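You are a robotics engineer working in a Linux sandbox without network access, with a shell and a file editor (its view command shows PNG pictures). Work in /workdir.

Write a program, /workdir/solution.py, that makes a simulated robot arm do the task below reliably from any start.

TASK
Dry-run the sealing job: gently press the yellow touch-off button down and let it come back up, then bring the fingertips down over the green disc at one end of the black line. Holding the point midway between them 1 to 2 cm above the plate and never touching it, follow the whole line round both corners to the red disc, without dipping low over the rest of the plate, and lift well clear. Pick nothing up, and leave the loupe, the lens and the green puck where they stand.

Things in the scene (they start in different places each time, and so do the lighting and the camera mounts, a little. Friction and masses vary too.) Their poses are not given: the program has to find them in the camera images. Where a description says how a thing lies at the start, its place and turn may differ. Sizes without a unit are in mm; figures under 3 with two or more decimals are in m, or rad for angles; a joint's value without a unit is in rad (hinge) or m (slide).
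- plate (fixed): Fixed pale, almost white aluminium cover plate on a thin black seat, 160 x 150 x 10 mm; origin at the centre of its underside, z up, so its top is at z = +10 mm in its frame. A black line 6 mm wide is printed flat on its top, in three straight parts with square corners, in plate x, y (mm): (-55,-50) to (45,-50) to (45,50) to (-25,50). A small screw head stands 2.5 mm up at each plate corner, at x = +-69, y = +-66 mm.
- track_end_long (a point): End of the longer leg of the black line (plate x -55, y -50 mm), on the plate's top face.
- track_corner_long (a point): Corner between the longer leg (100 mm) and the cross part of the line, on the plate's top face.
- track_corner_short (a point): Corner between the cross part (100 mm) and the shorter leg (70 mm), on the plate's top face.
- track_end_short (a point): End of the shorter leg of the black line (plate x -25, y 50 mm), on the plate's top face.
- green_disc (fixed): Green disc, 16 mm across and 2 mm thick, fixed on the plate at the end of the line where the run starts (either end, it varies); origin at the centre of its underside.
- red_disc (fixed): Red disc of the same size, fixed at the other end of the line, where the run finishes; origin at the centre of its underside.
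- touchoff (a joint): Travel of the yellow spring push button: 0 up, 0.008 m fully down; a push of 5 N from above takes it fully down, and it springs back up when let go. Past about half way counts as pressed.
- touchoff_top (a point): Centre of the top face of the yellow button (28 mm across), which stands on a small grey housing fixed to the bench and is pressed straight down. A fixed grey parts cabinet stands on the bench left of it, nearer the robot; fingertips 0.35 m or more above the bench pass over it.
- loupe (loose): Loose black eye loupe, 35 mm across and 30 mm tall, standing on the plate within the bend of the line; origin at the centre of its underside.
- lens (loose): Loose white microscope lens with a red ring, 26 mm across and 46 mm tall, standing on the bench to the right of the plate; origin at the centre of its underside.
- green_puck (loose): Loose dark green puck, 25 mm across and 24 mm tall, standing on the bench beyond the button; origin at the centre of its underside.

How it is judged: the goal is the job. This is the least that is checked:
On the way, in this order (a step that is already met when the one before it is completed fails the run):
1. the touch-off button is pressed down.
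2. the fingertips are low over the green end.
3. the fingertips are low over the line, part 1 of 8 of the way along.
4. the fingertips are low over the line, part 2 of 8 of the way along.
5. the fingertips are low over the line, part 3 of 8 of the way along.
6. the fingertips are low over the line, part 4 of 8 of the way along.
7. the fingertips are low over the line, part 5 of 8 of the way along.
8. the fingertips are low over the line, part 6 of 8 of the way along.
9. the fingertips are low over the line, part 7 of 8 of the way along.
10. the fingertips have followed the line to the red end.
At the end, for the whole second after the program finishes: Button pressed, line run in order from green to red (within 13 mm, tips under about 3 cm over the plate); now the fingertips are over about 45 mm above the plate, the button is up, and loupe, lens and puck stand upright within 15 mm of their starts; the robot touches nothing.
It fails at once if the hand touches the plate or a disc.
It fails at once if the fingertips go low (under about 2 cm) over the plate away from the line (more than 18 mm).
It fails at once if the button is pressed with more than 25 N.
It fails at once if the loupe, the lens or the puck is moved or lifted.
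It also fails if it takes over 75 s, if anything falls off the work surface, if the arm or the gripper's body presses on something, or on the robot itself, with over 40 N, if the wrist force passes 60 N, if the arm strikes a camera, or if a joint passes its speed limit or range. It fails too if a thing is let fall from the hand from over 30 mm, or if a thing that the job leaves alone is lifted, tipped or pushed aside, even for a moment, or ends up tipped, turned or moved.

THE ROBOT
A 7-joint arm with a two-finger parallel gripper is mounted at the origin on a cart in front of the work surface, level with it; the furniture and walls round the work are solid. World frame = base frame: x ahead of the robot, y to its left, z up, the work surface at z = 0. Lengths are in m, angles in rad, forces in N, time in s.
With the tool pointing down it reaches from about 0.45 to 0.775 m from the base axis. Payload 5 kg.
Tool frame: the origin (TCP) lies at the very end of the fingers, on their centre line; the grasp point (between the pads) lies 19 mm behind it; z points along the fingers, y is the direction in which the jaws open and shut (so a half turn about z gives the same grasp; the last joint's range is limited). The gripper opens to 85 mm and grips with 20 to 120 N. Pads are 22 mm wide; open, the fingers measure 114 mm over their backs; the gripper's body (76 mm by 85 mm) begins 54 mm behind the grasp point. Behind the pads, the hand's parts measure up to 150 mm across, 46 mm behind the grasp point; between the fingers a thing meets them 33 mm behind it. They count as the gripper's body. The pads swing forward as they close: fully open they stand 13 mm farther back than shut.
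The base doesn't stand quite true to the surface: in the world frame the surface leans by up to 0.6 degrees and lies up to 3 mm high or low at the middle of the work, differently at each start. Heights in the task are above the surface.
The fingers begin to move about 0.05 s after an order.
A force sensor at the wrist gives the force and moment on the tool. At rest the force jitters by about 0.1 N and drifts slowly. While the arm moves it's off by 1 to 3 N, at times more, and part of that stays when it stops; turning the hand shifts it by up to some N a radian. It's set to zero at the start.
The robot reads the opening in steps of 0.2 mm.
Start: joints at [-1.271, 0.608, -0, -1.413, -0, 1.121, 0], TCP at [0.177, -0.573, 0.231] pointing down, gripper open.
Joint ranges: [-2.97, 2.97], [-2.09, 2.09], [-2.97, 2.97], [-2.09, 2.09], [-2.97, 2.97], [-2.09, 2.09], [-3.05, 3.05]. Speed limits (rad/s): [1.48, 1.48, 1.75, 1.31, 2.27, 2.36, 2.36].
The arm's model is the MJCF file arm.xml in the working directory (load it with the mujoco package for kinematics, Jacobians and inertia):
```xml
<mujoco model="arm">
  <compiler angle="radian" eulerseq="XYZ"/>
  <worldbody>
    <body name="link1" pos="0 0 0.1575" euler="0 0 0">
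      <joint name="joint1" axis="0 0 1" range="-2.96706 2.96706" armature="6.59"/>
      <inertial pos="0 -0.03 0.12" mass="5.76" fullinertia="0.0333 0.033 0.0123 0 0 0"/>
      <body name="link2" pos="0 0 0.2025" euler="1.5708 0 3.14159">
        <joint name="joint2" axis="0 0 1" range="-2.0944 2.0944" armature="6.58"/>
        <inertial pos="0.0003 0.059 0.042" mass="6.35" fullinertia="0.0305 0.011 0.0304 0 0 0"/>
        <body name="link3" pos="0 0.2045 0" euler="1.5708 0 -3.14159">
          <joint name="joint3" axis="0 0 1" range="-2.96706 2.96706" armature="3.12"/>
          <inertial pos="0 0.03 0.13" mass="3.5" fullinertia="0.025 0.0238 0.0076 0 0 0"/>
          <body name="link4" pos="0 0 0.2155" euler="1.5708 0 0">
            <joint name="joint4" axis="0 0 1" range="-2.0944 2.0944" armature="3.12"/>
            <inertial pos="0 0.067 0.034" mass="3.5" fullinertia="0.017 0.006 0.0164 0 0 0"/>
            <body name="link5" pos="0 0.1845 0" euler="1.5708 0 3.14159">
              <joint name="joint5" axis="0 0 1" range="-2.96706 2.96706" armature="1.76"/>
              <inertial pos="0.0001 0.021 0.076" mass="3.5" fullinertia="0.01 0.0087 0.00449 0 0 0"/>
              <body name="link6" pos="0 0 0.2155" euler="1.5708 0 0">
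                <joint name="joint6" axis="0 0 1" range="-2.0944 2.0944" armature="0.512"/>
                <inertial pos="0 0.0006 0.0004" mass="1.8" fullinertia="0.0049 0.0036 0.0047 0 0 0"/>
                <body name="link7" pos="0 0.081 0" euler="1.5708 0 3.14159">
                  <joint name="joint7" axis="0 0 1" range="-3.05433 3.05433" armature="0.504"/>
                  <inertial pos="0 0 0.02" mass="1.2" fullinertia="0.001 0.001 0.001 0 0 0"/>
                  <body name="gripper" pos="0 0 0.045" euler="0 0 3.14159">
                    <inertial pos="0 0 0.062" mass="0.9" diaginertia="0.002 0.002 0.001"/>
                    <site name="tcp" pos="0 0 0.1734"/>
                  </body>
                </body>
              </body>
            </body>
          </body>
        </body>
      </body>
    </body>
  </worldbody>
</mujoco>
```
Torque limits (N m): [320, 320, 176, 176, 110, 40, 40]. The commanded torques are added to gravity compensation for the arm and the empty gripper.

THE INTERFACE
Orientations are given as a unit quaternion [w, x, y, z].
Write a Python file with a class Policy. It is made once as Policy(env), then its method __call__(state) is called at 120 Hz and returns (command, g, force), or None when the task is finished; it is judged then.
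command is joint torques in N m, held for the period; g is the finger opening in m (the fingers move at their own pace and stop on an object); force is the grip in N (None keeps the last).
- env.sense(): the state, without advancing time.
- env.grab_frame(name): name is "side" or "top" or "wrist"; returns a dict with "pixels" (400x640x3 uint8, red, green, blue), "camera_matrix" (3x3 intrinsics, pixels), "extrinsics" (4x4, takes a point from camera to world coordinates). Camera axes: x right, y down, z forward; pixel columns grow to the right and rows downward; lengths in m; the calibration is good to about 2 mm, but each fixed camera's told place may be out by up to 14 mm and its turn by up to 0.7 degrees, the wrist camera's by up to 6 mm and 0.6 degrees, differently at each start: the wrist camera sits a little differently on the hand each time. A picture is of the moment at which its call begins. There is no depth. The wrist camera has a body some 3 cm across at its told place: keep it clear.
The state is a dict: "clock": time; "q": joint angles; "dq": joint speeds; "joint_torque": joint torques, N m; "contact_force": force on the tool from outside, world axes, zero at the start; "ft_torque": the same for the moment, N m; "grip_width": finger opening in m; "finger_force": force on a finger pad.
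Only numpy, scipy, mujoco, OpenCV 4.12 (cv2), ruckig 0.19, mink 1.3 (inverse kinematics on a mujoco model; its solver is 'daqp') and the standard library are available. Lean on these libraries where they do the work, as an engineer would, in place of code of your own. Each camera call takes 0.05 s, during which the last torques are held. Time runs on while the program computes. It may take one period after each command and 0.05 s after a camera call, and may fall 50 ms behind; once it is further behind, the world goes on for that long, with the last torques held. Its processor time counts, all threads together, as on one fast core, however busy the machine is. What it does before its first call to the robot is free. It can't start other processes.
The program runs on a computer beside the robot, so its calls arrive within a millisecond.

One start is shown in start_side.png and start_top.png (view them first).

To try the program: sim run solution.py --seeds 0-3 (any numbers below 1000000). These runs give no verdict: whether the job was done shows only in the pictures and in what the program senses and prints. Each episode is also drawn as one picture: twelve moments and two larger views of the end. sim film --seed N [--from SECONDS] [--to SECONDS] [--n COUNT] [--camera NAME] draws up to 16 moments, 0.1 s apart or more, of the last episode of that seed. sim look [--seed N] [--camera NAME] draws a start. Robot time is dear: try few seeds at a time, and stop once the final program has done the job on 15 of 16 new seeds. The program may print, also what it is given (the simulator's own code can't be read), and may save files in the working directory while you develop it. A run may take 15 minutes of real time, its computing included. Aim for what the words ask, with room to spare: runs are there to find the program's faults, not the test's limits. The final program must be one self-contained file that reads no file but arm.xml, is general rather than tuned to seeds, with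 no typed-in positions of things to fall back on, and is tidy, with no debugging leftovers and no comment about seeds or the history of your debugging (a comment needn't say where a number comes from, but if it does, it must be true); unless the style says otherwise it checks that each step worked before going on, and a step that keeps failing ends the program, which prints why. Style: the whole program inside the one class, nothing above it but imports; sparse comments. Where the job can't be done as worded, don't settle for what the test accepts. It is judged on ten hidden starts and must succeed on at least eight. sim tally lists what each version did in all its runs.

View /workdir/start_side.png

View /workdir/start_top.png

```bash
cd /workdir; ls -la; sim --help; cat arm.xml | head -5; nproc; python -V
```

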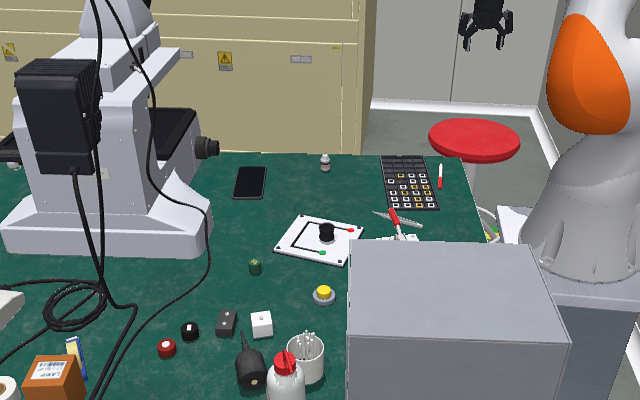

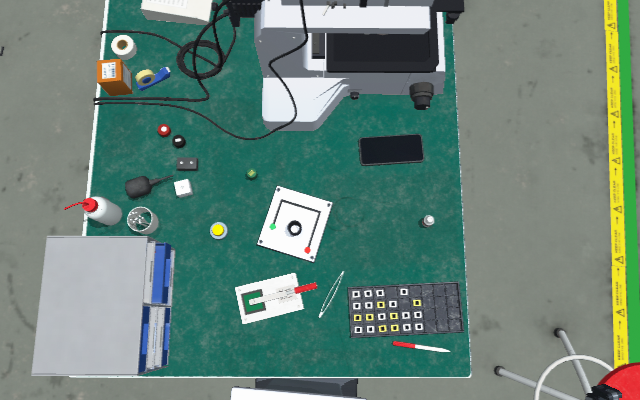

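```text
total 712
drwxr-xr-x  3 agent agent   4096 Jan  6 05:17 .
drwxr-xr-x 23 root  root    4096 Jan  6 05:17 ..
-rw-r--r--  1 agent agent   2247 Jan  1  1970 arm.xml
drwxr-xr-x  2 agent agent   4096 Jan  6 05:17 pics
-rw-r--r--  1 agent agent 370041 Jan  1  1970 start_side.png
-rw-r--r--  1 agent agent 337142 Jan  1  1970 start_top.png
usage: sim [-h] {run,look,film,tally} ...

positional arguments:
  {run,look,film,tally}

options:
  -h, --help            show this help message and exit
<mujoco model="arm">
  <compiler angle="radian" eulerseq="XYZ"/>
  <worldbody>
    <body name="link1" pos="0 0 0.1575" euler="0 0 0">
      <joint name="joint1" axis="0 0 1" range="-2.96706 2.96706" armature="6.59"/>
4
Python 3.13.15
```

```bash
cd /workdir; sim run --help; sim look --help; sim film --help; for s in 1 2 3 4 5 6; do sim look --seed $s --camera top; done; sim look --seed 1 --camera wrist; ls pics
```

```text
usage: sim run [-h] [--seeds SEEDS] [--film] program

positional arguments:
  program

options:
  -h, --help     show this help message and exit
  --seeds SEEDS
  --film
usage: sim look [-h] [--seed SEED] [--camera CAMERA]

options:
  -h, --help       show this help message and exit
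  --seed SEED
  --camera CAMERA
usage: sim film [-h] [--seed SEED] [--from START] [--to STOP] [--n N]
                [--camera CAMERA]

options:
  -h, --help       show this help message and exit
  --seed SEED
  --from START
  --to STOP
  --n N
  --camera CAMERA
picture: /workdir/pics/look_1.png
picture: /workdir/pics/look_2.png
picture: /workdir/pics/look_3.png
picture: /workdir/pics/look_4.png
picture: /workdir/pics/look_5.png
picture: /workdir/pics/look_6.png
picture: /workdir/pics/look_7.png
look_1.png
look_2.png
look_3.png
look_4.png
look_5.png
look_6.png
look_7.png
```

```bash
cd /workdir; python -c "
import cv2,numpy as np
im=[cv2.imread(f'pics/look_{i}.png') for i in range(1,8)]
print([i.shape for i in im])
cv2.imwrite('pics/m.png',np.vstack([np.hstack(im[0:2]),np.hstack(im[2:4]),np.hstack(im[4:6])]))"
```

View /workdir/pics/m.png

View /workdir/pics/look_7.png

```text
[(400, 640, 3), (400, 640, 3), (400, 640, 3), (400, 640, 3), (400, 640, 3), (400, 640, 3), (400, 640, 3)]
```

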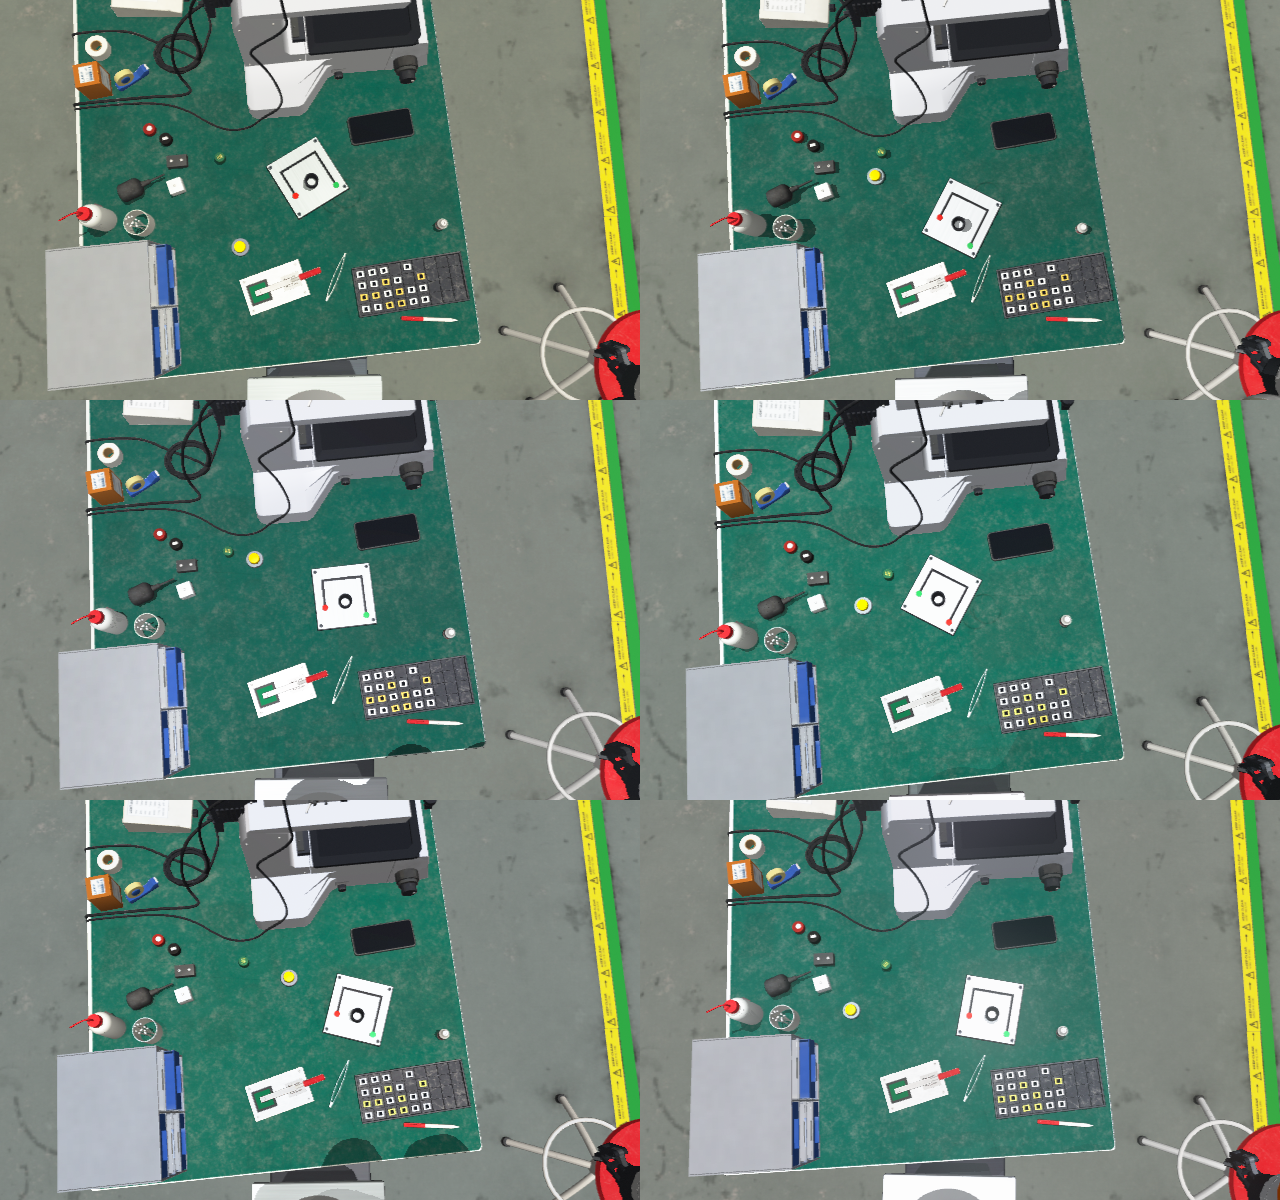

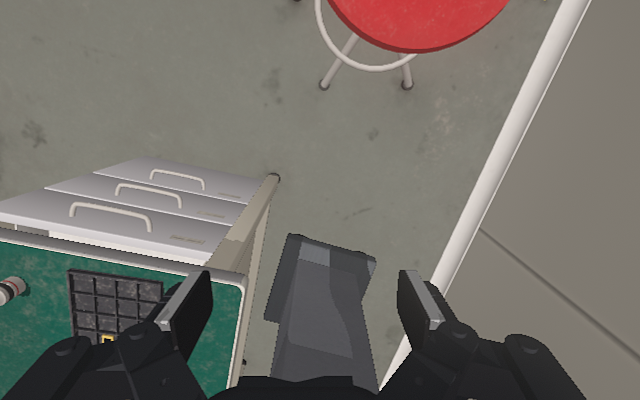

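```bash
cd /workdir; mkdir -p dev; cat > dev/p0.py <<'E'
import numpy as np, mujoco, pickle
class Policy:
    def __init__(s, env):
        s.env=env
    def __call__(s, st):
        np.set_printoptions(precision=4,suppress=True)
        print(st)
        m=mujoco.MjModel.from_xml_path('arm.xml');d=mujoco.MjData(m);d.qpos[:]=st['q'];mujoco.mj_forward(m,d)
        T=np.eye(4);T[:3,:3]=d.site_xmat[0].reshape(3,3);T[:3,3]=d.site_xpos[0];print(T)
        fr={}
        for n in ['top','side','wrist']:
            f=s.env.grab_frame(n);fr[n]=f;print(n,f['camera_matrix'],f['extrinsics'],sep='\n')
        print(np.linalg.inv(T)@f['extrinsics'])
        pickle.dump(fr,open('dev/p0.pkl','wb'))
        return None
E
sim run dev/p0.py --seeds 1; ls dev pics
```

```text
seed 1: ran (1.45 s)
  peaks (forces smoothed over 0.04 s; joint_speed as a share of its limit): {'wrist_N': 0.39, 'joint_speed': 0.01}
  printed:
    {'clock': 0.0, 'q': array([-1.271 ,  0.6083,  0.    , -1.4136,  0.    ,  1.1206, -0.    ]), 'dq': array([-0.0013, -0.0001,  0.0016,  0.0013,  0.0009,  0.0012,  0.0007]), 'joint_torque': array([  0.471 , -58.1284,  -0.2437,  23.9308,  -0.6118,   0.0037,
             0.0119]), 'contact_force': array([0., 0., 0.]), 'ft_torque': array([ 0.0024, -0.0054,  0.0016]), 'finger_force': 0.0, 'grip_width': 0.085312}
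    [[ 0.2953 -0.9554 -0.0003  0.1771]
     [-0.9554 -0.2953  0.0009 -0.573 ]
     [-0.001  -0.     -1.      0.2308]
     [ 0.      0.      0.      1.    ]]
    top
    [[542.4795   0.     324.6952]
     [  0.     542.4795 200.4799]
     [  0.       0.       1.    ]]
    [[-0.0188 -0.9876  0.1561  0.3512]
     [-0.9998  0.0187 -0.002  -0.0129]
     [-0.001  -0.1562 -0.9877  1.3331]
     [ 0.      0.      0.      1.    ]]
    side
    [[588.5723   0.     318.5267]
     [  0.     588.5723 193.6935]
     [  0.       0.       1.    ]]
    [[-0.9907 -0.0777  0.1118  0.4174]
     [-0.1361  0.5361 -0.8331  1.0826]
     [ 0.0048 -0.8406 -0.5417  0.7704]
     [ 0.      0.      0.      1.    ]]
    wrist
    [[320.5      0.     318.0352]
     [  0.     320.5    203.2463]
     [  0.       0.       1.    ]]
    [[-0.9553 -0.2809 -0.0921  0.1989]
     [-0.2956  0.9076  0.2982 -0.6516]
     [-0.0002  0.3121 -0.95    0.3732]
     [ 0.      0.      0.      1.    ]]
    [[ 0.0003 -0.9503 -0.3112  0.0814]
     [ 1.      0.0004 -0.      0.0024]
     [ 0.0001 -0.3112  0.9503 -0.1424]
     [ 0.      0.      0.      1.    ]]
1 run
dev:
p0.pkl
p0.py

pics:
look_1.png
look_2.png
look_3.png
look_4.png
look_5.png
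look_6.png
look_7.png
m.png
```

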